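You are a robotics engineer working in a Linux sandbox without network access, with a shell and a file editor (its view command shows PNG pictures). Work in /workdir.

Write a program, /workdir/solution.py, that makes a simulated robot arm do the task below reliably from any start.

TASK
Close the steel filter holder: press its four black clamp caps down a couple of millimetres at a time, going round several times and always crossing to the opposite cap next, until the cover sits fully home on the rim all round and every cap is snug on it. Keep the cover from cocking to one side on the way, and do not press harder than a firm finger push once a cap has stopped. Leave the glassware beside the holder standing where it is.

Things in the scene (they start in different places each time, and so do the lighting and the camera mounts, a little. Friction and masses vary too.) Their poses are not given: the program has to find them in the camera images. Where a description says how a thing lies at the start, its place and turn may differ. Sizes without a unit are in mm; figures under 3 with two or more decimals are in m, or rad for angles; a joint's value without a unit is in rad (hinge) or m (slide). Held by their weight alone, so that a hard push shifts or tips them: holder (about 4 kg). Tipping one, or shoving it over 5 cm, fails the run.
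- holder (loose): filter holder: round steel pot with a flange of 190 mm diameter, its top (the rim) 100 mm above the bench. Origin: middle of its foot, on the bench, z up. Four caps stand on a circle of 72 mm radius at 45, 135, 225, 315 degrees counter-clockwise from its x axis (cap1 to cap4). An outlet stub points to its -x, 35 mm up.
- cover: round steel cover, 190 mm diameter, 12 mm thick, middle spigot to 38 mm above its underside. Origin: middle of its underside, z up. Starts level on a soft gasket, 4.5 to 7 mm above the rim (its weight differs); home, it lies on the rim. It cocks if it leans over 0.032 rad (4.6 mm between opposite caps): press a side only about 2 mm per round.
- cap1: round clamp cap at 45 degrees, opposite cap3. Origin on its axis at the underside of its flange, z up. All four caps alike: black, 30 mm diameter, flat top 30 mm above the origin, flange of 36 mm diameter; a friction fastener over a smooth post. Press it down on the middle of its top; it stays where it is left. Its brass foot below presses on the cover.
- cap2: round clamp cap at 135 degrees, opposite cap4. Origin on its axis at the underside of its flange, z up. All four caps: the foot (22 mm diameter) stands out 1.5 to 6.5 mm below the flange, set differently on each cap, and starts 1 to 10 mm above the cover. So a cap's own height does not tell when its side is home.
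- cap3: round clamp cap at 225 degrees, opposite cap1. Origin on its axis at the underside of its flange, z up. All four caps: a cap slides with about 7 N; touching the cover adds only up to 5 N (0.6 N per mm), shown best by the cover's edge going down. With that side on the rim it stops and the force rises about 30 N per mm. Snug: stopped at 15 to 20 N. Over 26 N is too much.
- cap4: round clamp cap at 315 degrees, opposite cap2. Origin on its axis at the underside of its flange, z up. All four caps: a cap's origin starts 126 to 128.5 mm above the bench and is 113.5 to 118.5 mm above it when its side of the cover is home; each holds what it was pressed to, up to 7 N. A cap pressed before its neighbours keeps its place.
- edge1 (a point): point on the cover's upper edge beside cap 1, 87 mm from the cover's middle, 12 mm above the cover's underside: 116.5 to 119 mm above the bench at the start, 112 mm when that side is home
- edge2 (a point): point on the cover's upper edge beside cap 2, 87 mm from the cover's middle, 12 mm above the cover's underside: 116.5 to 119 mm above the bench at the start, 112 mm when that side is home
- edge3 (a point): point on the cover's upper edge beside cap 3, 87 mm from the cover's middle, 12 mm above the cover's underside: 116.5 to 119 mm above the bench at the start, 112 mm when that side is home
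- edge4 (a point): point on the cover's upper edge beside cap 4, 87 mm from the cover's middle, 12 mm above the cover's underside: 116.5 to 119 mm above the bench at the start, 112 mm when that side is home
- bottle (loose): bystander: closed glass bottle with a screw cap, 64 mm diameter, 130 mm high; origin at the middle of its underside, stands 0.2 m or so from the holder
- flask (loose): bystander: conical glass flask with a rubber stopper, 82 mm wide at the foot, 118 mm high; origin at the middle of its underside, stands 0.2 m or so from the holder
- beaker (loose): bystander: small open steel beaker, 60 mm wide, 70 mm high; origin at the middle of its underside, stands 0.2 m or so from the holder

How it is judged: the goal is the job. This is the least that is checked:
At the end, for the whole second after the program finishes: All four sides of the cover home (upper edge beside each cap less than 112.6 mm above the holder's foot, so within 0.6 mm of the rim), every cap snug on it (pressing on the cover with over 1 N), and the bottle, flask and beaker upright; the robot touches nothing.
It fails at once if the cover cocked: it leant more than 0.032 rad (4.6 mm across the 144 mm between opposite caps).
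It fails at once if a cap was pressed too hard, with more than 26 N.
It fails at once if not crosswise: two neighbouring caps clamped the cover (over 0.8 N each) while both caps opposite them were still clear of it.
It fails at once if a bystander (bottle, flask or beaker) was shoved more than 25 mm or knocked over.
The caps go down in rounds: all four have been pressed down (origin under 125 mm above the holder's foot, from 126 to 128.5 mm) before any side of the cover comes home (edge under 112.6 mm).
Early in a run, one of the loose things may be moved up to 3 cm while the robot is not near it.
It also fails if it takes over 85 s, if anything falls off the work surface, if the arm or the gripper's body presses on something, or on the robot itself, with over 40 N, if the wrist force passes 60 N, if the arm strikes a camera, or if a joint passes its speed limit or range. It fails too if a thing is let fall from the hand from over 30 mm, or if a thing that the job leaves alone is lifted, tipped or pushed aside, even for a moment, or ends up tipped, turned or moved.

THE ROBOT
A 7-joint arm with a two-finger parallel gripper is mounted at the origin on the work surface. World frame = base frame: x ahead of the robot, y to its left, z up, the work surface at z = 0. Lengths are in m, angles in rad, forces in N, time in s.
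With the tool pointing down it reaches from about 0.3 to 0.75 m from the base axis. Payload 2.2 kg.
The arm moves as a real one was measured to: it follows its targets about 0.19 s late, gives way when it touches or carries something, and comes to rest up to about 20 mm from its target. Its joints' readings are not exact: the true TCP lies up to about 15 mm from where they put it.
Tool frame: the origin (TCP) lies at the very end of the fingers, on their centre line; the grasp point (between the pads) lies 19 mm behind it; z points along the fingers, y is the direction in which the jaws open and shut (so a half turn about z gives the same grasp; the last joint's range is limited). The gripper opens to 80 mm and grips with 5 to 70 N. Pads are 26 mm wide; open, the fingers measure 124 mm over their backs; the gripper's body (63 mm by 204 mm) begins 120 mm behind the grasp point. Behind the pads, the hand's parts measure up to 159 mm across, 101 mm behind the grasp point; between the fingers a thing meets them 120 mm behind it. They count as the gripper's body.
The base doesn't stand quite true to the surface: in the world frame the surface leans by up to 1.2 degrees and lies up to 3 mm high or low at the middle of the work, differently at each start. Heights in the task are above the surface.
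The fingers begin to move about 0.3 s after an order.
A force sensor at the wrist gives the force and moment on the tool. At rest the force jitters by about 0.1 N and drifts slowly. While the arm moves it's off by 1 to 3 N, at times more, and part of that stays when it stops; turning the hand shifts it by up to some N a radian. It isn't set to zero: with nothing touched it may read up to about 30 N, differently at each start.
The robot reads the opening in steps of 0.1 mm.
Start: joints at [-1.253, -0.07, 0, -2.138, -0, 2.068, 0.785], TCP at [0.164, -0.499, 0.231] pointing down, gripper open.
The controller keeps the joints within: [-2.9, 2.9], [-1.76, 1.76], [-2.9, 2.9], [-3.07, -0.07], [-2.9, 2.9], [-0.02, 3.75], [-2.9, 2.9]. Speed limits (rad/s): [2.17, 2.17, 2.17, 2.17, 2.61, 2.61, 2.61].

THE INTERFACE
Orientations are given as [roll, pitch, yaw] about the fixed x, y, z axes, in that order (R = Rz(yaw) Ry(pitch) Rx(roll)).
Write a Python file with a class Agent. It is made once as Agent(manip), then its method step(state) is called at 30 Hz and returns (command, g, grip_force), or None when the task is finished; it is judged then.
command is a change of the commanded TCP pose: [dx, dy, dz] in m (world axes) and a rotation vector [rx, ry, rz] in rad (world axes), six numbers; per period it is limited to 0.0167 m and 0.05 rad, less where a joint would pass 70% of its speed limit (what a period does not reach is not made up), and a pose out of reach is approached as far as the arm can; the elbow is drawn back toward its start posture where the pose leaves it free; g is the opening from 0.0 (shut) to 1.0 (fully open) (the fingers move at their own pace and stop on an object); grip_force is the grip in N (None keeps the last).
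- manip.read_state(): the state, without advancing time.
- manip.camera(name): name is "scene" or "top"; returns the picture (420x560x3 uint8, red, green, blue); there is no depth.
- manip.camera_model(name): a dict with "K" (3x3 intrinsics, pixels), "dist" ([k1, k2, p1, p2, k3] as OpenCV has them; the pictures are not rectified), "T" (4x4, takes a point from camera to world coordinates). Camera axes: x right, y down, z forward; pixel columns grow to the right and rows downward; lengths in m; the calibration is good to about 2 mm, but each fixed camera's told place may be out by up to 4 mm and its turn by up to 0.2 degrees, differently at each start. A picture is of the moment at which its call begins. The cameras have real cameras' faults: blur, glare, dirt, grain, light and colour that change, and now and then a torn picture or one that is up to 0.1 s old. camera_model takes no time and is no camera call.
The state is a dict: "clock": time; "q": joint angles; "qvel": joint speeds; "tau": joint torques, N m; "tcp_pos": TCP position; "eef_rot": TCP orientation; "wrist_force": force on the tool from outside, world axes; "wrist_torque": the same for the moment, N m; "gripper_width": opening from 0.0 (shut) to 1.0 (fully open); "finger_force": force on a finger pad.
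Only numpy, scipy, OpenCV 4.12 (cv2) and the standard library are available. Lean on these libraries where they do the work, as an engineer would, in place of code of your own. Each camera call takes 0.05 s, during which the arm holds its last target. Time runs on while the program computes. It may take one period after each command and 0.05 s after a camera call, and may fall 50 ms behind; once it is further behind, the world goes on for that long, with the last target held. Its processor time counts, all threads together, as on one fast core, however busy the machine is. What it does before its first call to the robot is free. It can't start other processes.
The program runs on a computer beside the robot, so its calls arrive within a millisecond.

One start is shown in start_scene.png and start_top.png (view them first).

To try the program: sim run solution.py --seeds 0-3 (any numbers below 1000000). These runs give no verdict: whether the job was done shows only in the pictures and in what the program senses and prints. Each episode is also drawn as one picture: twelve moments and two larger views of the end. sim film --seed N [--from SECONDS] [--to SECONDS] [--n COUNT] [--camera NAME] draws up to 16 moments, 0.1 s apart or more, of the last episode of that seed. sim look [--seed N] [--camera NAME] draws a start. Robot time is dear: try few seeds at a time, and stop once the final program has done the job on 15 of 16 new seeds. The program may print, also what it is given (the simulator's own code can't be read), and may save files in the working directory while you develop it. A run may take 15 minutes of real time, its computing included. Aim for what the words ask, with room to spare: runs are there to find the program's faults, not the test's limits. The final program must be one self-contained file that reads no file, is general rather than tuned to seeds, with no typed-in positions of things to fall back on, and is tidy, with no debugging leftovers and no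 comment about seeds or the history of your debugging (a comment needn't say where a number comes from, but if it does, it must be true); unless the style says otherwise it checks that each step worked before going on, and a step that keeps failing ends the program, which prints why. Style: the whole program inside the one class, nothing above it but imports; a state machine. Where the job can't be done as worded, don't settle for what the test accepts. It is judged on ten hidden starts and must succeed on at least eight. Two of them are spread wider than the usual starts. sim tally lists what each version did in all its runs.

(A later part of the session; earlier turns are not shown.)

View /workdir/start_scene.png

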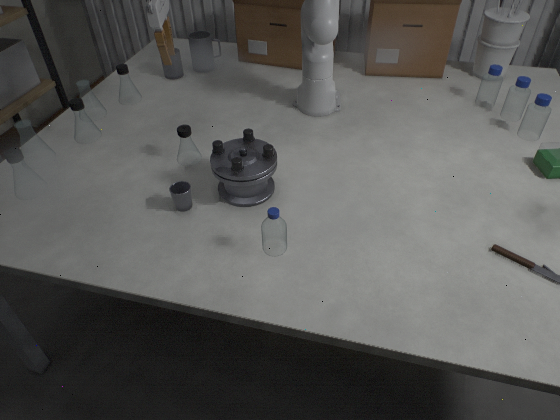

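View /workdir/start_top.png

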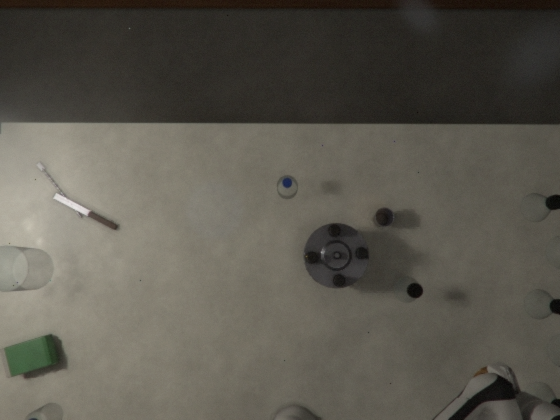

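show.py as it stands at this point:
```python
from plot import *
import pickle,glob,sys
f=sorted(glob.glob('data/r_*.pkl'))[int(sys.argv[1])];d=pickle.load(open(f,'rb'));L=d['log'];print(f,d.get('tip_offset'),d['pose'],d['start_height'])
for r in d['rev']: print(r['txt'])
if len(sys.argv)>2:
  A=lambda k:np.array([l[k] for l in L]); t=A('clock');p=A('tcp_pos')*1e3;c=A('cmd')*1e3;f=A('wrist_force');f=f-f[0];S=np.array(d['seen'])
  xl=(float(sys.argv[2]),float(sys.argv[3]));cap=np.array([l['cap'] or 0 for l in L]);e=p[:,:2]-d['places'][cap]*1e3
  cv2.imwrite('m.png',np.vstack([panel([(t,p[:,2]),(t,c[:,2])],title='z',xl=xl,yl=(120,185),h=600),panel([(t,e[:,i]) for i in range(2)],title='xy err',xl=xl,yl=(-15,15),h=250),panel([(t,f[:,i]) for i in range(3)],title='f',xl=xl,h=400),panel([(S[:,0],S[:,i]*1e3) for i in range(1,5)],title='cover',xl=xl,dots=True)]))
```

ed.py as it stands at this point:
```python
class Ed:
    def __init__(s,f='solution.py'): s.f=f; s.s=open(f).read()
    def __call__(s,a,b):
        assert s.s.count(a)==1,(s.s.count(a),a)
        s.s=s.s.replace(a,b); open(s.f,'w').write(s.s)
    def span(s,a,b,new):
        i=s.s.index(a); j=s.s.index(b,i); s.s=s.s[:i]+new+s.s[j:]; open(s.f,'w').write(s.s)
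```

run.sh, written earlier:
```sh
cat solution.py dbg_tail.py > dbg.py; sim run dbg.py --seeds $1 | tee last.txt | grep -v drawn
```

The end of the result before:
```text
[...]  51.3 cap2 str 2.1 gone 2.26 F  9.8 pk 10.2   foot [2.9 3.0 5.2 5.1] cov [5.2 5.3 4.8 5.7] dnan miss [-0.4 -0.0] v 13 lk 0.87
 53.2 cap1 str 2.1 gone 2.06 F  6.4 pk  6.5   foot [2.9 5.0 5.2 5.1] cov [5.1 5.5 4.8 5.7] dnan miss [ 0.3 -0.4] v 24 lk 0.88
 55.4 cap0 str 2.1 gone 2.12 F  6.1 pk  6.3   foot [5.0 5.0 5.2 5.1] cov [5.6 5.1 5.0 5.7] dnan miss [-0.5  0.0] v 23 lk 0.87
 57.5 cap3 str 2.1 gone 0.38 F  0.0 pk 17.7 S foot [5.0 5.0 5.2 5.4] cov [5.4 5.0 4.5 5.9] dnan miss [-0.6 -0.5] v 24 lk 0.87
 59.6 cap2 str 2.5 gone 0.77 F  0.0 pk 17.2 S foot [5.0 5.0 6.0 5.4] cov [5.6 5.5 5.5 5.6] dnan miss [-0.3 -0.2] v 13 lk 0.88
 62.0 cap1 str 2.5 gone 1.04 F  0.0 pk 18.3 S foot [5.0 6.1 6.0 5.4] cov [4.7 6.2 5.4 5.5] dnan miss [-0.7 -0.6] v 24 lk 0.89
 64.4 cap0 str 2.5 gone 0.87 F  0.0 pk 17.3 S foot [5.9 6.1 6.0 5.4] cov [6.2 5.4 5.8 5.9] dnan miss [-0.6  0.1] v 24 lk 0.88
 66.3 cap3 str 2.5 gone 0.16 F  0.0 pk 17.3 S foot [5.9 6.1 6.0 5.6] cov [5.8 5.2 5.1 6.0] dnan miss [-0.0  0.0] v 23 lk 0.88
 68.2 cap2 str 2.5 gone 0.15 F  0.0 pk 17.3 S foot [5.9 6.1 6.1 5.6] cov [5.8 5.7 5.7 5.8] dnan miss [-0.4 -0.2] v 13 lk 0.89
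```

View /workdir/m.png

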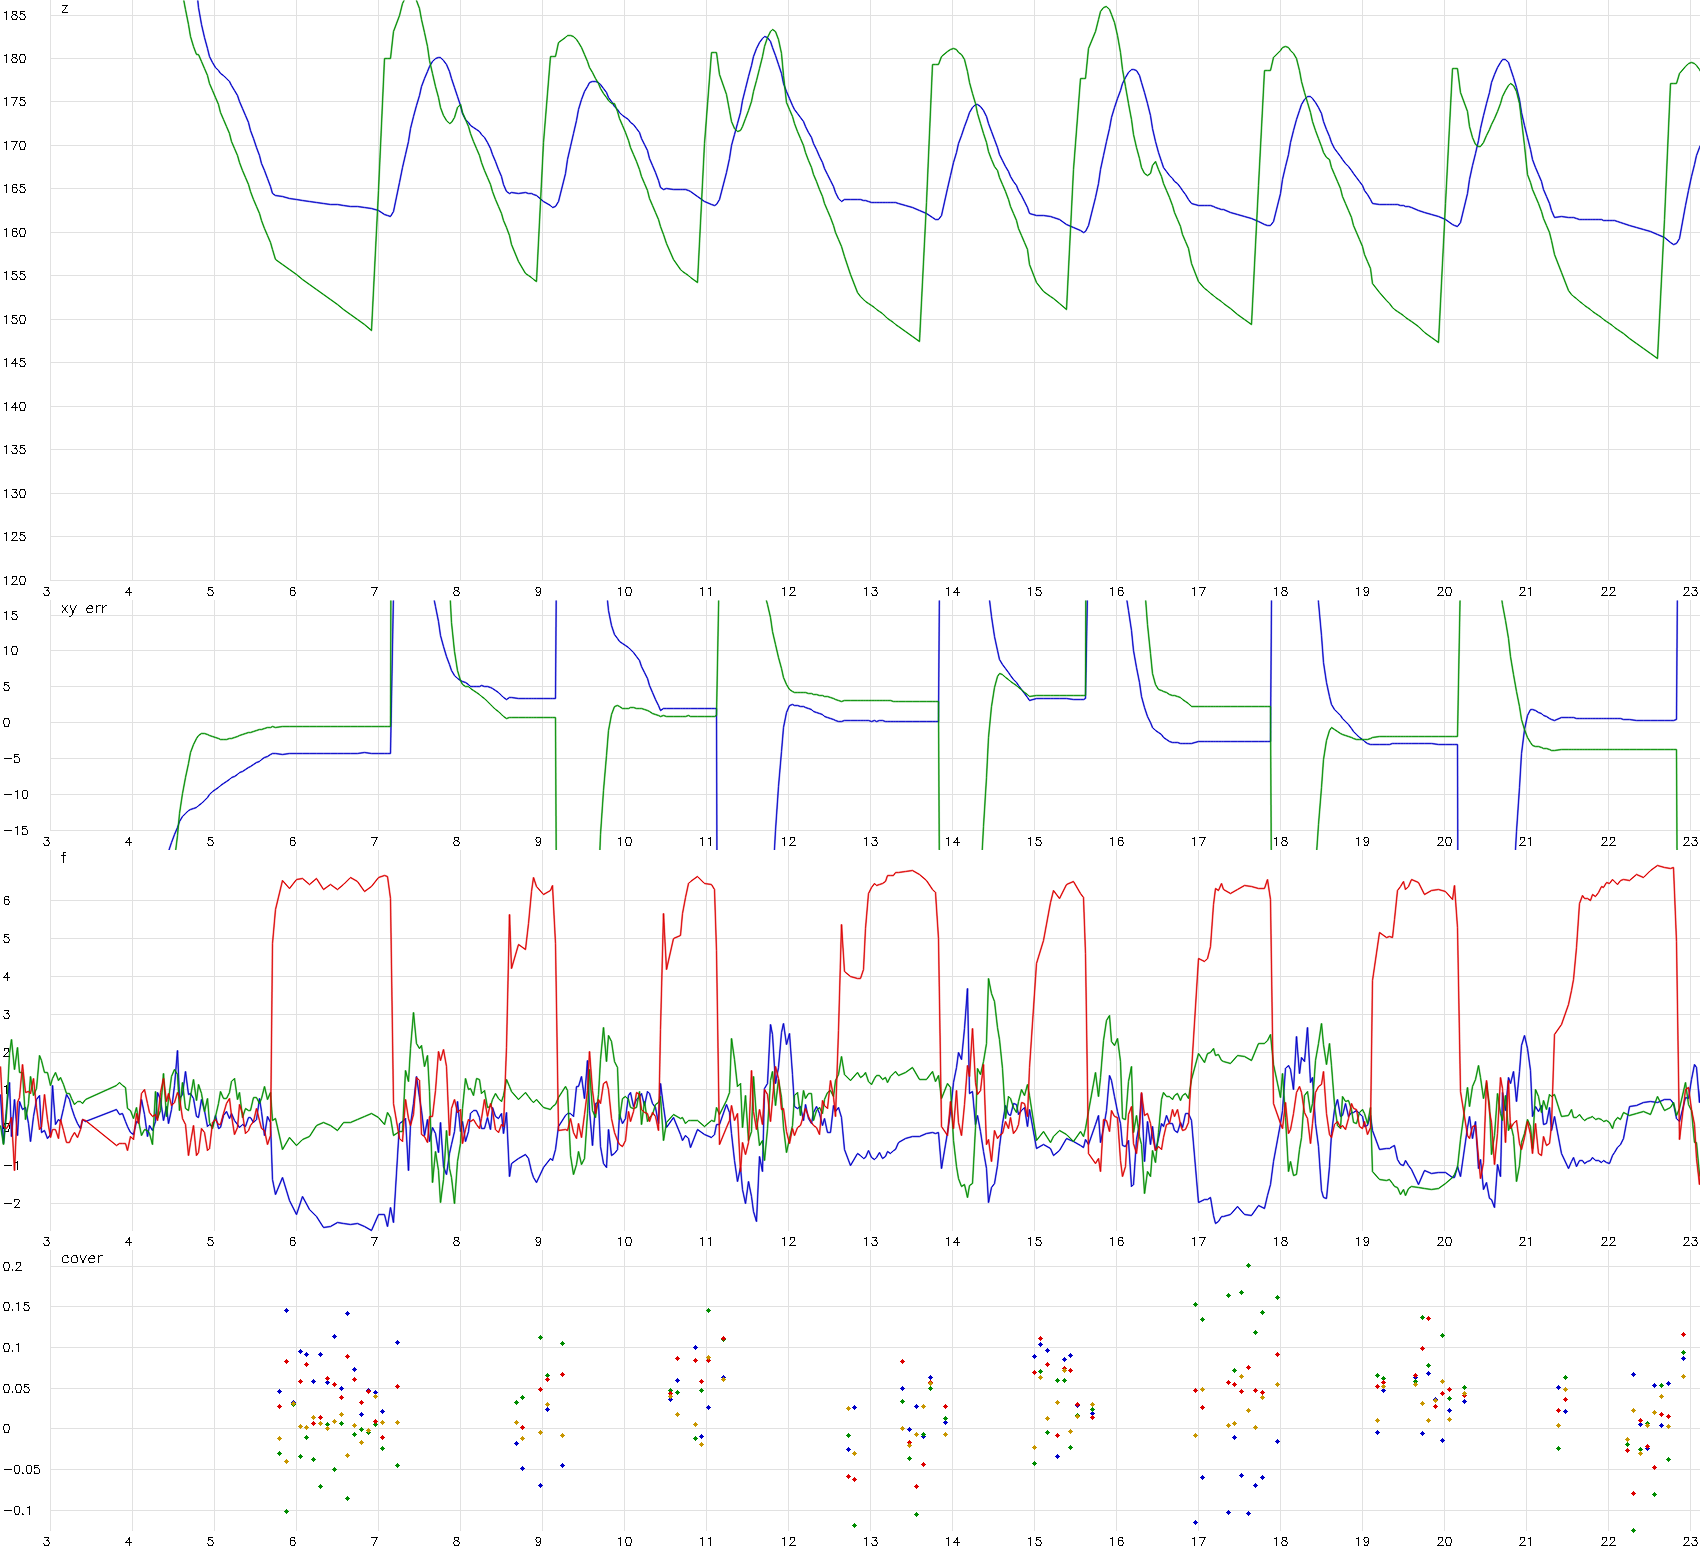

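```bash
cd /workdir; python3 show.py -2 41 61 >/dev/null; python3 - <<'E'
import pickle,glob,numpy as np
d=pickle.load(open(sorted(glob.glob('data/r_*.pkl'))[-2],'rb'));L=d['log']
for a,b in zip(L,L[1:]):
    if a['tag']=='land' and b['tag']!='land': print('%.1f'%a['clock'],a['cap'],b['tag'],np.round((a['cmd']-a['tcp_pos'])*1e3,1),np.round(a['eef_rot'],3))
print(np.abs([l['qvel'] for l in L[150:]]).max(0))
E
```

View /workdir/m.png

```text
4.9 0 travel [ 9.5  2.  -5.7] [3.14  0.015 0.317]
5.6 0 press [ 2.1  3.8 -2.8] [3.132 0.    0.315]
8.8 1 travel [-24.4   0.7  -4. ] [3.131 0.004 0.317]
9.6 1 press [-11.8   2.9  -5.9] [3.131 0.009 0.316]
11.6 2 travel [-16.9   1.2  -5.5] [-3.141 -0.008  0.345]
12.2 2 press [-15.9   0.4  -0.5] [ 3.141e+00 -1.000e-03  3.470e-01]
14.8 3 travel [-19.6   0.8  -5.5] [3.127e+00 2.000e-03 3.150e-01]
15.4 3 press [-13.7   2.7  -0.3] [3.132 0.011 0.313]
17.3 0 travel [-9.1 -1.1  0.7] [-3.139 -0.011  0.345]
18.0 0 travel [-17.7  -3.   -1.5] [-3.139 -0.01   0.343]
18.5 0 press [-15.5  -2.    0.1] [-3.137e+00 -1.000e-03  3.400e-01]
20.4 1 travel [-25.4  -2.3   4.6] [-3.136  0.016  0.313]
21.1 1 press [-19.6  -3.8  -0.9] [-3.137  0.015  0.313]
22.9 2 press [-17.8  -1.8   0.6] [-3.135 -0.016  0.343]
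25.3 3 press [-18.3  -0.3   1.9] [ 3.124 -0.005  0.312]
27.8 0 press [-16.8   0.2   0.9] [ 3.141 -0.011  0.346]
29.8 1 travel [-39.5  -3.4   4. ] [-3.136  0.015  0.313]
30.4 1 press [-32.7  -5.2  -0. ] [-3.136  0.014  0.313]
32.2 2 travel [-30.2  -3.1   2.3] [-3.134 -0.018  0.343]
32.8 2 travel [-38.   -4.5   0.5] [-3.133 -0.013  0.342]
33.3 2 press [-37.7  -4.4   1.8] [-3.132 -0.008  0.341]
35.1 3 travel [-29.9  -1.    3. ] [ 3.123 -0.006  0.312]
35.6 3 travel [-37.4   0.    0.7] [ 3.125e+00 -3.000e-03  3.140e-01]
36.1 3 press [-37.5   0.5   1.9] [3.128e+00 2.000e-03 3.130e-01]
37.9 2 press [-32.4  -2.9   3.8] [-3.124  0.011  0.345]
39.5 0 travel [-27.   -4.4   2.7] [ 3.141 -0.014  0.308]
40.0 0 travel [-35.5  -5.7   1.4] [ 3.141 -0.012  0.311]
40.5 0 press [-37.3  -5.3   1.9] [-3.142 -0.006  0.311]
42.2 2 press [-38.1  -2.1   3.6] [-3.131  0.012  0.345]
43.9 3 press [-30.8  -0.2   2.7] [ 3.122 -0.007  0.311]
45.4 0 press [-29.6   0.5   2.5] [ 3.137 -0.014  0.347]
47.1 1 travel [-48.8  -3.5   7.1] [-3.136  0.015  0.314]
47.6 1 press [-43.5  -4.1   1.7] [-3.136  0.013  0.314]
49.2 2 press [-39.8  -2.7   2.2] [-3.134 -0.019  0.344]
51.1 3 travel [-41.3  -1.9   5.4] [ 3.122 -0.01   0.31 ]
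51.5 3 travel [-44.8  -1.1   3.2] [ 3.124 -0.008  0.314]
52.0 3 press [-48.2  -0.1   2.8] [ 3.125 -0.006  0.313]
53.6 0 travel [-39.   -2.2   3.2] [-3.141 -0.017  0.346]
54.1 0 travel [-44.1  -2.6   3.2] [-3.14  -0.014  0.344]
54.6 0 press [-47.8  -2.9   3. ] [-3.14  -0.014  0.344]
56.1 1 travel [-59.7  -4.8   7.4] [-3.135  0.014  0.312]
56.6 1 press [-54.3  -6.2   2.9] [-3.136  0.012  0.312]
58.2 2 travel [-49.5  -4.1   3.9] [-3.134 -0.02   0.343]
58.6 2 travel [-55.7  -4.9   3.9] [-3.133 -0.017  0.342]
59.0 2 leave [-59.1  -5.5   4.5] [-3.132 -0.015  0.342]
[0.38784477 0.94400279 0.21085676 1.30746014 0.07567305 0.44445114
 0.50695125]
```

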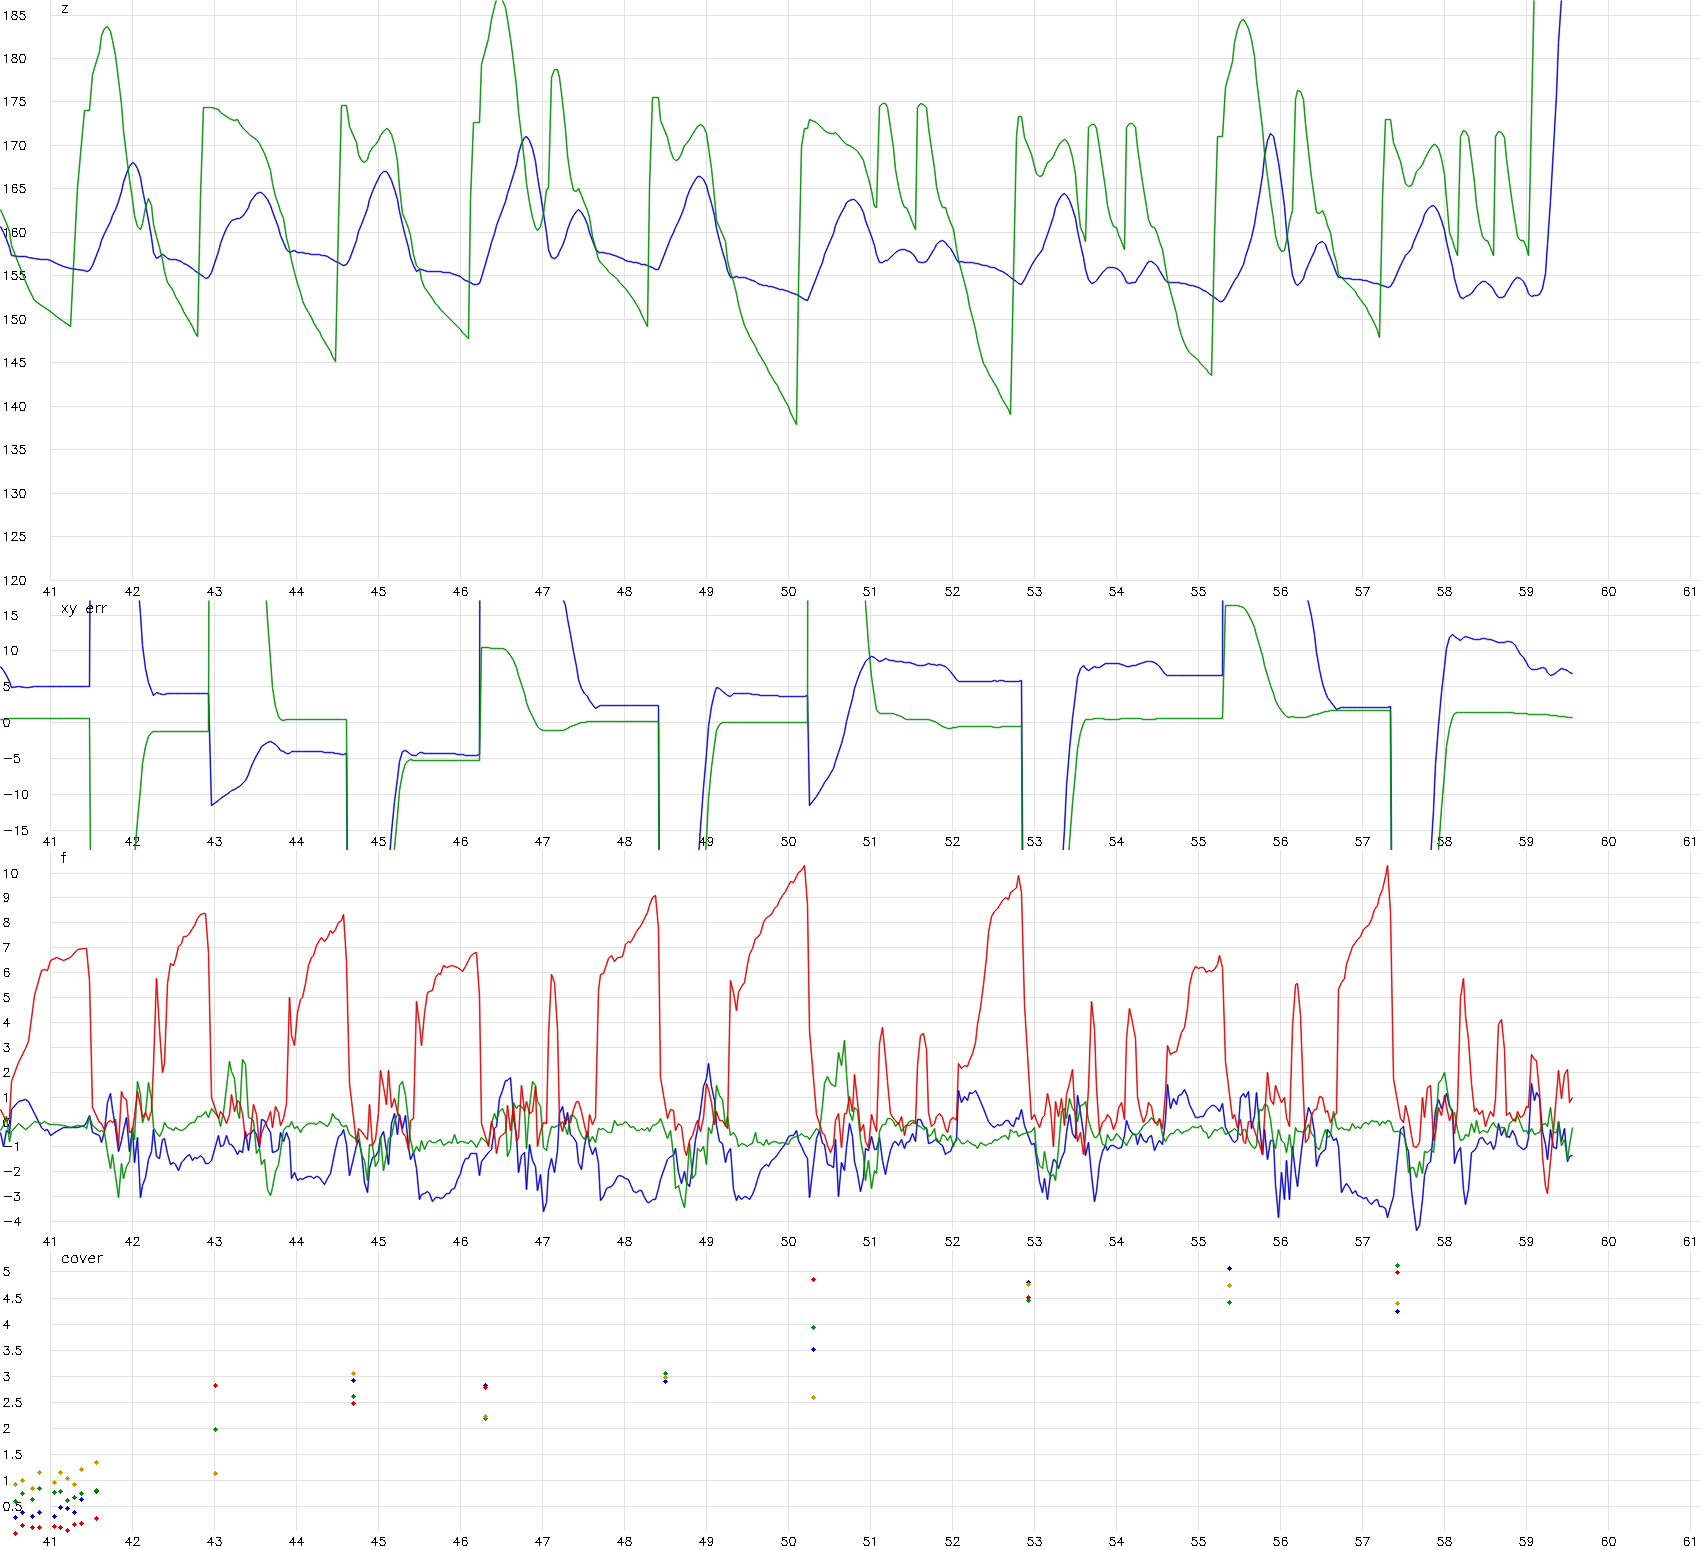

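```bash
cd /workdir; python3 - <<'E'
import numpy as np,pickle,glob
def fk(q):
    a=[0,0,0,.0825,-.0825,0,.088];d=[.333,0,.316,0,.384,0,.107];al=np.array([0,-1,1,1,-1,1,1])*np.pi/2;T=np.eye(4);F=[]
    for i in range(7):
        c,s,ca,sa=np.cos(q[i]),np.sin(q[i]),np.cos(al[i]),np.sin(al[i])
        T=T@np.array([[c,-s,0,a[i]],[s*ca,c*ca,-sa,-d[i]*sa],[s*sa,c*sa,ca,d[i]*ca],[0,0,0,1]]);F.append(T)
    return F
L=pickle.load(open(sorted(glob.glob('data/r_*.pkl'))[-2],'rb'))['log']
T=fk(L[300]['q'])[-1];tool=T[:3,:3].T@(L[300]['tcp_pos']-T[:3,3]);print(tool)
def J(q):
    F=fk(q);p=F[-1][:3,3]+F[-1][:3,:3]@tool;return p,np.array([np.r_[np.cross(f[:3,2],p-f[:3,3]),f[:3,2]] for f in F]).T
q=np.array([0,.3,0,-2,0,2.3,.78]);lim=.7*np.array([2.17]*4+[2.61]*3)
for z in(.165,.26):
 for r in (.3,.35,.4,.45,.5,.55,.6,.65,.7,.74,.77):
    for _ in range(50):
        p,j=J(q);q+=np.linalg.pinv(j)@np.r_[.5*([r,0,z]-p),0,0,0]
    I=np.linalg.pinv(j);print(z,r,np.round([1/np.max(abs(I[:,i])/lim) for i in range(3)],3),np.round(I[3,[0,2]],2))
E
python3 - <<'E'
from ed import Ed
r=Ed()
r("""        move = self.limit(self.target - self.sent, self.MAX_MOVE)
""","""        move = self.limit(self.target - self.sent, self.MAX_MOVE)
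        reach = np.linalg.norm(self.sent[:2])
        stretch = abs(move[:2] @ self.sent[:2] / reach + 0.3 * move[2])
        move *= min(1.0, np.interp(reach, *self.STRETCH_SPEED) * self.PERIOD / (stretch + 1e-9))
""")
r("    MAX_TURN = 0.045 ","""    STRETCH_SPEED = ((0.45, 0.6, 0.7, 0.77), (0.4, 0.335, 0.24, 0.125))  # m/s the elbow allows, by reach
    MAX_TURN = 0.045 """)
r("        self.duration = 1.0 if self.from_hover else 0.3 + 3.3 * np.linalg.norm(self.goal - self.target)\n",
"""        reach = np.linalg.norm([self.target[:2], self.goal[:2]], axis=1)
        self.duration = max(1.0 if self.from_hover else 0.5,
                            0.3 + 3.3 * np.linalg.norm(self.goal - self.target),
                            1.9 * np.ptp(reach) / np.interp(reach.mean(), *self.STRETCH_SPEED))
""")
r("""        self.aim[k] = self.target[:2] - self.places[k] + 0.5 * (self.places[k] - self.tip[:2])
        if np.isnan(self.height).all():
            self.aim[:] = self.aim[k]
""","""        better = self.target[:2] - self.places[k] + 0.5 * (self.places[k] - self.tip[:2])
        self.aim += 0.4 * (better - self.aim[k])
        self.aim[k] = better
        self.sag += 0.2 * (self.tip[2] - self.target[2] - self.LANDING_LEAD - self.sag)
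""")
r("    SLACK_SPEED =","    LANDING_LEAD = 0.0095           # how far the fingertip trails when landing, against at rest\n    SLACK_SPEED =")
E
bash run.sh 0; bash run.sh 5-6; for i in 3 2 1; do python3 show.py -$i; done
```

```text
[-1.47781224e-16 -5.07193033e-16  2.05300000e-01]
0.165 0.3 [0.346 0.837 0.528] [2.55 1.73]
0.165 0.35 [0.409 0.898 0.557] [2.75 1.51]
0.165 0.4 [0.464 0.925 0.6  ] [2.93 1.35]
0.165 0.45 [0.487 0.933 0.65 ] [3.12 1.24]
0.165 0.5 [0.455 0.945 0.702] [3.34 1.17]
0.165 0.55 [0.419 0.975 0.754] [3.62 1.13]
0.165 0.6 [0.379 1.027 0.802] [4.01 1.13]
0.165 0.65 [0.331 1.1   0.84 ] [4.59 1.18]
0.165 0.7 [0.271 1.191 0.858] [5.6  1.32]
0.165 0.74 [0.207 1.278 0.835] [7.34 1.62]
0.165 0.77 [0.137 1.263 0.649] [11.07  2.34]
0.26 0.3 [0.391 0.842 0.64 ] [2.1  2.37]
0.26 0.35 [0.427 0.945 0.661] [2.4  2.19]
0.26 0.4 [0.461 0.975 0.67 ] [2.67 2.05]
0.26 0.45 [0.488 0.983 0.69 ] [2.94 1.95]
0.26 0.5 [0.469 0.992 0.714] [3.24 1.88]
0.26 0.55 [0.421 1.012 0.738] [3.6  1.87]
0.26 0.6 [0.371 1.051 0.756] [4.1  1.92]
0.26 0.65 [0.312 1.112 0.732] [4.87 2.07]
0.26 0.7 [0.237 1.199 0.607] [6.4 2.5]
0.26 0.74 [0.151 1.259 0.411] [10.07  3.69]
0.26 0.77 [0.355 1.065 0.805] [4.28 1.35]
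seed 0: ran (82.17 s, 0.1 s of it while the program computed)
  peaks (forces smoothed over 0.04 s; joint_speed as a share of its limit): {'wrist_N': 19.07, 'joint_speed': 0.58}
  printed:
    Closed at 80.3 s: all four caps stopped and snug
    /workdir/data/r_1799223388748.pkl
1 run
seed 5: ran (69.51 s, 0.21 s of it while the program computed)
  peaks (forces smoothed over 0.04 s; joint_speed as a share of its limit): {'wrist_N': 18.48, 'joint_speed': 0.49}
  printed:
    Closed at 67.7 s: all four caps stopped and snug
    /workdir/data/r_1799223486410.pkl
seed 6: ran (77.33 s, 0.21 s of it while the program computed)
  peaks (forces smoothed over 0.04 s; joint_speed as a share of its limit): {'wrist_N': 19.19, 'joint_speed': 0.43}
  printed:
    Closed at 75.5 s: all four caps stopped and snug
    /workdir/data/r_1799223500737.pkl
2 run
data/r_1799223388748.pkl [-0.00337508  0.00414949  0.00266951] [ 0.61624805 -0.03685842  0.10962992] [0.16368292 0.16455197 0.16525485 0.16410814]
  7.5 cap0 str 2.1 gone 2.27 F  6.5 pk  6.6   foot [nan nan nan nan] cov [ 0.0  0.1 -0.0  0.2] d0.04 miss [ 4.8 -1.5] v 26 lk 0.94
  9.8 cap1 str 2.1 gone 1.84 F  6.3 pk  6.4   foot [nan nan nan nan] cov [0.1 0.1 0.1 0.2] d0.07 miss [ 1.4 -0.4] v 17 lk 0.95
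 12.1 cap2 str 2.1 gone 2.50 F  6.2 pk  6.2   foot [nan nan nan nan] cov [-0.0  0.1  0.0  0.1] d0.03 miss [-4.5 -0.4] v 21 lk 0.91
 14.8 cap3 str 2.1 gone 2.46 F  6.3 pk  6.4   foot [nan nan nan nan] cov [ 0.2 -0.0 -0.1  0.3] d-0.02 miss [-1.6  0.6] v 20 lk 0.91
 17.2 cap0 str 2.1 gone 2.50 F  6.1 pk  6.8   foot [nan nan nan nan] cov [ 0.0  0.1 -0.1  0.2] d-0.03 miss [-1.3  1.9] v 25 lk 0.95
 19.6 cap1 str 2.1 gone 2.00 F  6.3 pk  6.4   foot [nan nan nan nan] cov [ 0.1  0.0 -0.0  0.2] d-0.00 miss [2.7 1.8] v 15 lk 0.93
 22.2 cap2 str 2.1 gone 2.69 F  6.3 pk  6.8   foot [nan nan nan nan] cov [-0.0  0.1  0.1  0.1] d0.14 miss [ 0.3 -0.1] v 23 lk 0.91
 24.8 cap3 str 2.1 gone 2.61 F  6.1 pk  6.4   foot [nan nan nan nan] cov [ 0.1  0.1 -0.0  0.2] d-0.01 miss [-2.2 -1.7] v 21 lk 0.91
 27.3 cap0 str 2.1 gone 2.33 F  6.2 pk  6.3   foot [nan nan nan nan] cov [ 0.0  0.1 -0.0  0.1] d0.11 miss [-1.6  0.2] v 23 lk 0.92
 29.7 cap1 str 2.1 gone 2.06 F  6.4 pk  6.5   foot [nan nan nan nan] cov [0.2 0.3 0.2 0.3] d0.33 miss [-0.0  1.5] v 15 lk 0.91
 32.2 cap2 str 2.1 gone 2.64 F  6.5 pk  6.6   foot [nan nan nan nan] cov [0.2 0.2 0.2 0.3] d-0.02 miss [-0.0  1.1] v 23 lk 0.89
 34.8 cap3 str 2.1 gone 1.39 F  6.2 pk  7.0   foot [nan nan nan 0.9] cov [0.5 0.4 0.1 0.9] d0.48 miss [-0.3 -0.6] v 20 lk 0.91
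 37.1 cap0 str 2.1 gone 0.75 F  6.5 pk  6.9   foot [nan nan nan 0.9] cov [0.6 0.5 0.1 1.0] d0.34 miss [-1.2 -0.8] v 21 lk 0.92
 39.2 cap1 str 2.1 gone 0.63 F  6.4 pk  6.8   foot [nan 0.9 nan 0.9] cov [0.7 0.9 0.6 1.1] d0.48 miss [-0.7  0.1] v 16 lk 0.88
 41.6 cap2 str 2.1 gone 1.17 F  6.4 pk  7.1   foot [nan 0.9 nan 0.9] cov [0.6 1.1 0.6 1.0] d0.29 miss [-0.7  0.6] v 23 lk 0.88
 43.8 cap0 str 2.1 gone 0.29 F  0.0 pk  6.6   foot [nan 0.9 nan 0.9] cov [0.9 1.3 0.8 1.5] d0.18 miss [0.0 1.4] v 23 lk 0.89
 45.8 cap2 str 2.1 gone 0.76 F  0.0 pk  7.6   foot [nan 0.9 2.2 0.9] cov [1.4 1.6 2.2 0.9] d1.24 miss [6.2 0.3] v 22 lk 0.83
 48.0 cap0 str 2.1 gone 0.40 F  0.0 pk  6.6   foot [nan 0.9 2.2 0.9] cov [1.6 1.2 1.7 1.1] d0.38 miss [-2.9 -1.3] v 23 lk 0.89
 50.1 cap0 str 2.1 gone 0.58 F  0.0 pk  8.0   foot [2.6 0.9 2.2 0.9] cov [2.6 1.2 2.0 1.8] d0.78 miss [ 1.9 -0.8] v 19 lk 0.89
 52.2 cap1 str 2.5 gone 2.51 F  7.8 pk  8.8   foot [2.6 3.4 2.2 0.9] cov [2.5 3.3 3.0 2.7] dnan miss [-3.8 -0.1] v 13 lk 0.89
 54.4 cap0 str 0.9 gone 1.05 F  8.5 pk  9.1   foot [3.6 3.4 2.2 0.9] cov [3.1 3.3 3.3 3.1] dnan miss [-1.3  1.1] v 23 lk 0.92
 56.2 cap3 str 2.5 gone 2.40 F  6.2 pk  6.5   foot [3.6 3.4 2.2 3.3] cov [3.4 3.5 3.1 3.8] dnan miss [3.3 0.6] v 22 lk 0.88
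 58.4 cap2 str 1.3 gone 1.23 F  6.5 pk  6.9   foot [3.6 3.4 3.4 3.3] cov [3.2 3.5 3.3 3.3] dnan miss [-3.8 -0.2] v 19 lk 0.86
 60.4 cap1 str 2.1 gone 2.27 F  9.6 pk 10.9   foot [3.6 5.7 3.4 3.3] cov [3.2 5.2 4.2 4.2] dnan miss [-1.3  0.0] v 17 lk 0.91
 62.7 cap0 str 1.9 gone 1.89 F  9.9 pk 10.6   foot [5.5 5.7 3.4 3.3] cov [4.9 5.5 5.2 5.2] dnan miss [ 0.8 -1.4] v 23 lk 0.87
 64.4 cap3 str 2.2 gone 1.87 F  6.3 pk  7.0   foot [5.5 5.7 3.4 5.2] cov [5.3 5.5 4.6 6.1] dnan miss [1.0 0.2] v 19 lk 0.87
 66.4 cap2 str 2.1 gone 1.87 F  6.1 pk  6.4   foot [5.5 5.7 5.0 5.2] cov [5.2 5.3 4.2 6.3] dnan miss [0.2 0.7] v 21 lk 0.84
 68.6 cap1 str 1.8 gone 1.02 F  0.0 pk 18.0 S foot [5.5 6.7 5.0 5.2] cov [5.2 6.4 5.6 5.9] dnan miss [-2.3  0.2] v 16 lk 0.87
 71.2 cap0 str 2.5 gone 1.25 F 12.3 pk 16.8 S foot [6.8 6.7 5.0 5.2] cov [6.8 6.0 5.9 7.0] dnan miss [-0.3 -0.3] v 23 lk 0.88
 73.6 cap3 str 2.5 gone 1.81 F  6.7 pk 17.4 S foot [6.8 6.7 5.0 7.0] cov [6.6 6.0 5.1 7.5] dnan miss [-0.3 -0.4] v 18 lk 0.87
 76.1 cap2 str 2.5 gone 1.63 F  6.5 pk 17.3 S foot [6.8 6.7 6.6 7.0] cov [7.1 5.7 6.0 6.8] dnan miss [-0.2  0.1] v 21 lk 0.85
 78.0 cap1 str 2.5 gone 0.03 F  0.0 pk 17.5 S foot [6.8 6.7 6.6 7.0] cov [6.5 6.4 6.2 6.6] dnan miss [ 0.0 -0.1] v 11 lk 0.87
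 80.3 cap0 str 2.5 gone 0.20 F  0.0 pk 16.7 S foot [7.0 6.7 6.6 7.0] cov [6.4 6.0 6.4 6.1] dnan miss [-0.7 -0.1] v 21 lk 0.89
data/r_1799223486410.pkl [ 4.43920477e-04  8.44199407e-05 -7.34432151e-04] [0.52445151 0.0466412  0.49251509] [0.16239999 0.16049785 0.16267451 0.1616006 ]
  7.5 cap0 str 2.1 gone 2.27 F  6.1 pk  6.3   foot [nan nan nan nan] cov [0.0 0.3 0.2 0.1] d-0.02 miss [ 4.6 -0.9] v 26 lk 0.81
 10.3 cap1 str 2.1 gone 2.31 F  6.8 pk  7.0   foot [nan nan nan nan] cov [ 0.1  0.0 -0.0  0.1] d-0.11 miss [-2.1 -0.5] v 15 lk 0.91
 12.6 cap2 str 2.1 gone 2.48 F  6.4 pk  6.5   foot [nan nan nan nan] cov [0.1 0.1 0.1 0.1] d0.04 miss [-2.2 -1.2] v 13 lk 0.91
 15.3 cap3 str 2.1 gone 2.54 F  6.8 pk  6.9   foot [nan nan nan nan] cov [-0.1 -0.1  0.0 -0.1] d-0.18 miss [-1.7  0.8] v 22 lk 0.92
 17.8 cap0 str 2.1 gone 2.67 F  6.7 pk  6.9   foot [nan nan nan nan] cov [0.1 0.3 0.3 0.1] d-0.06 miss [ 0.5 -0.3] v 25 lk 0.83
 19.9 cap1 str 2.1 gone 1.92 F  6.4 pk  6.9   foot [nan 0.5 nan nan] cov [-0.0  0.5  0.3  0.2] d0.44 miss [1.2 3.6] v 18 lk 0.90
 22.1 cap2 str 2.1 gone 2.40 F  6.6 pk  6.6   foot [nan 0.5 nan nan] cov [-0.0  0.3  0.2  0.2] d-0.16 miss [-1.3 -2.5] v 23 lk 0.90
 24.5 cap3 str 2.1 gone 2.37 F  6.2 pk  6.3   foot [nan 0.5 nan nan] cov [-0.1  0.3  0.2  0.0] d-0.18 miss [-1.4 -1.1] v 21 lk 0.90
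 27.0 cap0 str 2.1 gone 1.66 F  6.3 pk  7.0   foot [0.7 0.5 nan nan] cov [0.7 0.4 0.4 0.8] d0.81 miss [-1.0 -0.8] v 24 lk 0.75
 29.0 cap2 str 2.1 gone 2.25 F  6.5 pk  6.6   foot [0.7 0.5 nan nan] cov [0.9 0.4 0.7 0.7] d-0.08 miss [1.3 3.3] v 19 lk 0.87
 31.6 cap3 str 2.1 gone 2.76 F  6.2 pk  6.5   foot [0.7 0.5 nan nan] cov [0.8 0.2 0.6 0.5] d-0.04 miss [-1.8 -1.9] v 22 lk 0.86
 33.8 cap2 str 2.1 gone 1.34 F  6.2 pk  6.5   foot [0.7 0.5 1.1 nan] cov [0.7 0.5 1.1 0.1] d0.64 miss [-1.4 -0.7] v 18 lk 0.85
 36.2 cap3 str 2.1 gone 2.13 F  6.1 pk  6.4   foot [0.7 0.5 1.1 nan] cov [0.9 0.5 1.1 0.3] d0.09 miss [-0.1  1.0] v 21 lk 0.86
 38.1 cap3 str 2.1 gone 0.58 F  7.2 pk  7.5   foot [0.7 0.5 1.1 1.4] cov [1.2 1.3 1.1 1.4] d0.96 miss [ 0.2 -0.6] v 24 lk 0.85
 40.1 cap2 str 1.9 gone 2.02 F  7.9 pk  9.0   foot [0.7 0.5 3.1 1.4] cov [2.4 1.9 3.3 1.1] dnan miss [-1.9  0.8] v 17 lk 0.86
 42.1 cap3 str 1.7 gone 1.87 F  8.1 pk  8.9   foot [0.7 0.5 3.1 3.2] cov [3.1 3.2 2.8 3.5] dnan miss [-3.9  1.0] v 23 lk 0.89
 44.1 cap0 str 2.3 gone 2.34 F  6.2 pk  6.7   foot [3.1 0.5 3.1 3.2] cov [3.2 2.8 2.8 3.2] dnan miss [-0.1 -0.8] v 23 lk 0.78
 46.1 cap1 str 2.5 gone 2.33 F  6.1 pk  6.6   foot [3.1 2.8 3.1 3.2] cov [3.3 3.3 3.1 3.5] dnan miss [-0.1  0.8] v 17 lk 0.86
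 48.1 cap2 str 2.0 gone 2.49 F  9.7 pk 10.8   foot [3.1 2.8 5.6 3.2] cov [4.0 4.2 5.2 2.9] dnan miss [-1.9 -1.2] v 24 lk 0.85
 50.2 cap3 str 1.9 gone 2.53 F 10.3 pk 11.4   foot [3.1 2.8 5.6 5.8] cov [5.9 5.7 5.2 6.4] dnan miss [-0.3 -0.0] v 21 lk 0.84
 52.2 cap0 str 2.1 gone 2.21 F  6.1 pk  6.4   foot [5.3 2.8 5.6 5.8] cov [5.8 5.4 4.5 6.6] dnan miss [-0.8  0.3] v 24 lk 0.74
 54.2 cap1 str 2.3 gone 2.37 F  6.9 pk  6.9   foot [5.3 5.2 5.6 5.8] cov [5.7 5.4 5.2 5.9] dnan miss [-0.5  0.4] v 17 lk 0.81
 56.4 cap2 str 2.0 gone 0.70 F  0.0 pk 17.6 S foot [5.3 5.2 6.3 5.8] cov [5.9 6.0 5.7 6.2] dnan miss [-1.3  0.4] v 20 lk 0.83
 58.7 cap3 str 2.5 gone 0.73 F  0.0 pk 17.7 S foot [5.3 5.2 6.3 6.5] cov [5.9 6.2 5.4 6.7] dnan miss [-0.5 -0.6] v 21 lk 0.82
 61.3 cap0 str 2.5 gone 1.21 F  0.0 pk 17.1 S foot [6.5 5.2 6.3 6.5] cov [6.4 5.3 5.1 6.7] dnan miss [-0.7 -0.1] v 22 lk 0.75
 63.6 cap1 str 2.5 gone 1.45 F  0.0 pk 17.8 S foot [6.5 6.7 6.3 6.5] cov [6.0 6.3 5.8 6.5] dnan miss [-0.6  0.1] v 17 lk 0.82
 65.6 cap2 str 2.5 gone 0.04 F  0.0 pk 17.7 S foot [6.5 6.7 6.4 6.5] cov [6.1 6.2 6.0 6.3] dnan miss [-0.4  0.8] v 20 lk 0.82
 67.7 cap3 str 2.5 gone 0.03 F  0.0 pk 17.2 S foot [6.5 6.7 6.4 6.5] cov [6.1 6.4 5.4 7.1] dnan miss [-1.1 -0.1] v 22 lk 0.83
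data/r_1799223500737.pkl [ 0.0011791   0.00349829 -0.00386545] [ 0.48791298 -0.06435381  0.6117087 ] [0.16584587 0.1654821  0.16706894 0.16546729]
  7.1 cap0 str 2.1 gone 2.52 F  5.9 pk  6.3   foot [nan nan nan nan] cov [ 0.1 -0.0 -0.0  0.1] d0.01 miss [ 1.8 -0.2] v 22 lk 0.97
  9.8 cap1 str 2.1 gone 2.20 F  6.0 pk  6.3   foot [nan nan nan nan] cov [ 0.0  0.1 -0.1  0.1] d-0.00 miss [-1.6  1.1] v 18 lk 0.96
 12.4 cap2 str 2.1 gone 2.30 F  6.3 pk  6.4   foot [nan nan nan nan] cov [0.1 0.0 0.1 0.0] d0.05 miss [-1.3 -1.2] v 15 lk 0.94
 15.0 cap3 str 2.1 gone 2.41 F  6.5 pk  6.8   foot [nan nan nan nan] cov [ 0.1  0.1 -0.0  0.2] d0.04 miss [-2.6  2.3] v 21 lk 0.97
 17.4 cap0 str 2.1 gone 2.40 F  6.6 pk  6.6   foot [nan nan nan nan] cov [ 0.0 -0.1 -0.1  0.1] d0.00 miss [ 1.0 -2.0] v 25 lk 0.97
 19.6 cap1 str 2.1 gone 2.11 F  6.3 pk  6.6   foot [nan nan nan nan] cov [ 0.0  0.0 -0.0  0.1] d-0.02 miss [0.4 0.9] v 17 lk 0.96
 21.8 cap2 str 2.1 gone 2.52 F  6.2 pk  6.5   foot [nan nan nan nan] cov [0.1 0.1 0.1 0.1] d-0.04 miss [-2.6 -0.6] v 24 lk 0.95
 24.3 cap3 str 2.1 gone 2.41 F  6.4 pk  6.8   foot [nan nan nan nan] cov [ 0.0  0.1 -0.0  0.2] d0.05 miss [ 0.2 -0.1] v 19 lk 0.97
 26.5 cap0 str 2.1 gone 1.96 F  6.1 pk  6.4   foot [0.6 nan nan nan] cov [ 0.6 -0.1  0.2  0.2] d0.51 miss [-0.0  0.2] v 25 lk 0.92
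 28.7 cap1 str 2.1 gone 2.18 F  6.2 pk  6.4   foot [0.6 nan nan nan] cov [ 0.6 -0.0  0.3  0.2] d-0.03 miss [-0.8  0.1] v 17 lk 0.93
 31.1 cap2 str 2.1 gone 2.19 F  6.4 pk  6.8   foot [0.6 nan nan nan] cov [ 0.6 -0.1  0.3  0.2] d-0.01 miss [-1.8  0.8] v 23 lk 0.92
 33.7 cap3 str 2.1 gone 2.28 F  6.4 pk  6.9   foot [0.6 nan nan nan] cov [0.7 0.1 0.1 0.7] d0.36 miss [-0.5 -0.3] v 19 lk 0.93
 35.7 cap1 str 2.1 gone 1.47 F  6.3 pk  6.7   foot [0.6 0.8 nan nan] cov [0.6 0.8 0.7 0.7] d0.65 miss [-0.7 -0.6] v 17 lk 0.92
 37.8 cap2 str 2.1 gone 2.13 F  6.2 pk  6.4   foot [0.6 0.8 nan nan] cov [0.6 0.7 0.6 0.7] d-0.13 miss [-0.8  2.1] v 21 lk 0.92
 40.1 cap3 str 2.1 gone 0.57 F  6.2 pk  6.5   foot [0.6 0.8 nan nan] cov [0.7 0.7 0.2 1.2] d0.34 miss [-0.4  0.6] v 19 lk 0.93
 42.0 cap2 str 2.1 gone 0.50 F  6.7 pk  7.0   foot [0.6 0.8 nan nan] cov [0.9 0.9 0.7 1.0] d0.36 miss [0.1 0.6] v 18 lk 0.91
 44.4 cap3 str 2.1 gone 0.48 F  0.0 pk  7.4   foot [0.6 0.8 nan 1.8] cov [1.2 1.2 0.5 1.8] d0.62 miss [-0.7 -0.4] v 22 lk 0.90
 46.6 cap2 str 2.1 gone 0.66 F  7.4 pk  7.6   foot [0.6 0.8 1.7 1.8] cov [1.9 1.4 1.7 1.6] d0.93 miss [-0.9  0.6] v 18 lk 0.88
 48.2 cap2 str 1.5 gone 1.63 F  8.5 pk  9.2   foot [0.6 0.8 3.3 1.8] cov [2.5 2.1 3.1 1.5] dnan miss [-2.0  1.4] v 24 lk 0.89
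 50.2 cap3 str 1.4 gone 1.47 F  8.0 pk  8.7   foot [0.6 0.8 3.3 3.3] cov [3.1 3.0 3.1 3.0] dnan miss [-1.0 -1.6] v 22 lk 0.93
 52.2 cap0 str 2.5 gone 2.59 F  6.4 pk  6.7   foot [3.2 0.8 3.3 3.3] cov [3.4 2.8 3.1 3.1] dnan miss [ 0.3 -0.8] v 24 lk 0.94
 54.2 cap1 str 2.4 gone 1.91 F  6.5 pk  7.0   foot [3.2 2.7 3.3 3.3] cov [3.3 3.0 3.2 3.1] dnan miss [-1.5 -0.0] v 17 lk 0.93
 56.1 cap2 str 1.9 gone 2.19 F  9.8 pk 11.0   foot [3.2 2.7 5.5 3.3] cov [4.0 3.9 5.1 2.9] dnan miss [-3.1 -0.4] v 24 lk 0.86
 58.2 cap3 str 1.9 gone 1.92 F  9.1 pk 10.2   foot [3.2 2.7 5.5 5.2] cov [5.5 4.9 5.3 5.0] dnan miss [0.5 1.7] v 21 lk 0.87
 60.1 cap0 str 2.0 gone 1.98 F  6.1 pk  6.6   foot [5.2 2.7 5.5 5.2] cov [5.8 4.5 4.9 5.4] dnan miss [-0.0  0.6] v 25 lk 0.86
 62.5 cap1 str 2.5 gone 2.82 F  6.5 pk  9.8   foot [5.2 5.6 5.5 5.2] cov [5.5 5.2 5.3 5.4] dnan miss [-0.3 -0.4] v 18 lk 0.87
 64.6 cap2 str 2.0 gone 1.08 F 10.1 pk 17.8 S foot [5.2 5.6 6.6 5.2] cov [6.0 5.4 6.3 5.1] dnan miss [-2.0  0.9] v 21 lk 0.85
 66.9 cap3 str 2.5 gone 1.11 F 11.0 pk 17.5 S foot [5.2 5.6 6.6 6.3] cov [6.1 5.6 5.3 6.4] dnan miss [-0.7  0.1] v 22 lk 0.89
 69.4 cap0 str 2.5 gone 1.15 F  0.0 pk 17.7 S foot [6.3 5.6 6.6 6.3] cov [6.5 5.3 5.7 6.1] dnan miss [-0.7  0.5] v 25 lk 0.88
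 71.5 cap1 str 2.5 gone 0.77 F  0.0 pk 18.1 S foot [6.3 6.3 6.6 6.3] cov [6.1 6.1 5.8 6.3] dnan miss [-0.5 -0.6] v 18 lk 0.87
 73.4 cap2 str 2.5 gone -0.05 F  0.0 pk 18.2 S foot [6.3 6.3 6.5 6.3] cov [6.3 6.1 6.3 6.1] dnan miss [-0.3  0.7] v 22 lk 0.86
 75.5 cap3 str 2.5 gone 0.20 F  0.0 pk 17.4 S foot [6.3 6.3 6.5 6.5] cov [6.2 6.1 5.6 6.7] dnan miss [-1.1 -0.2] v 22 lk 0.89
```

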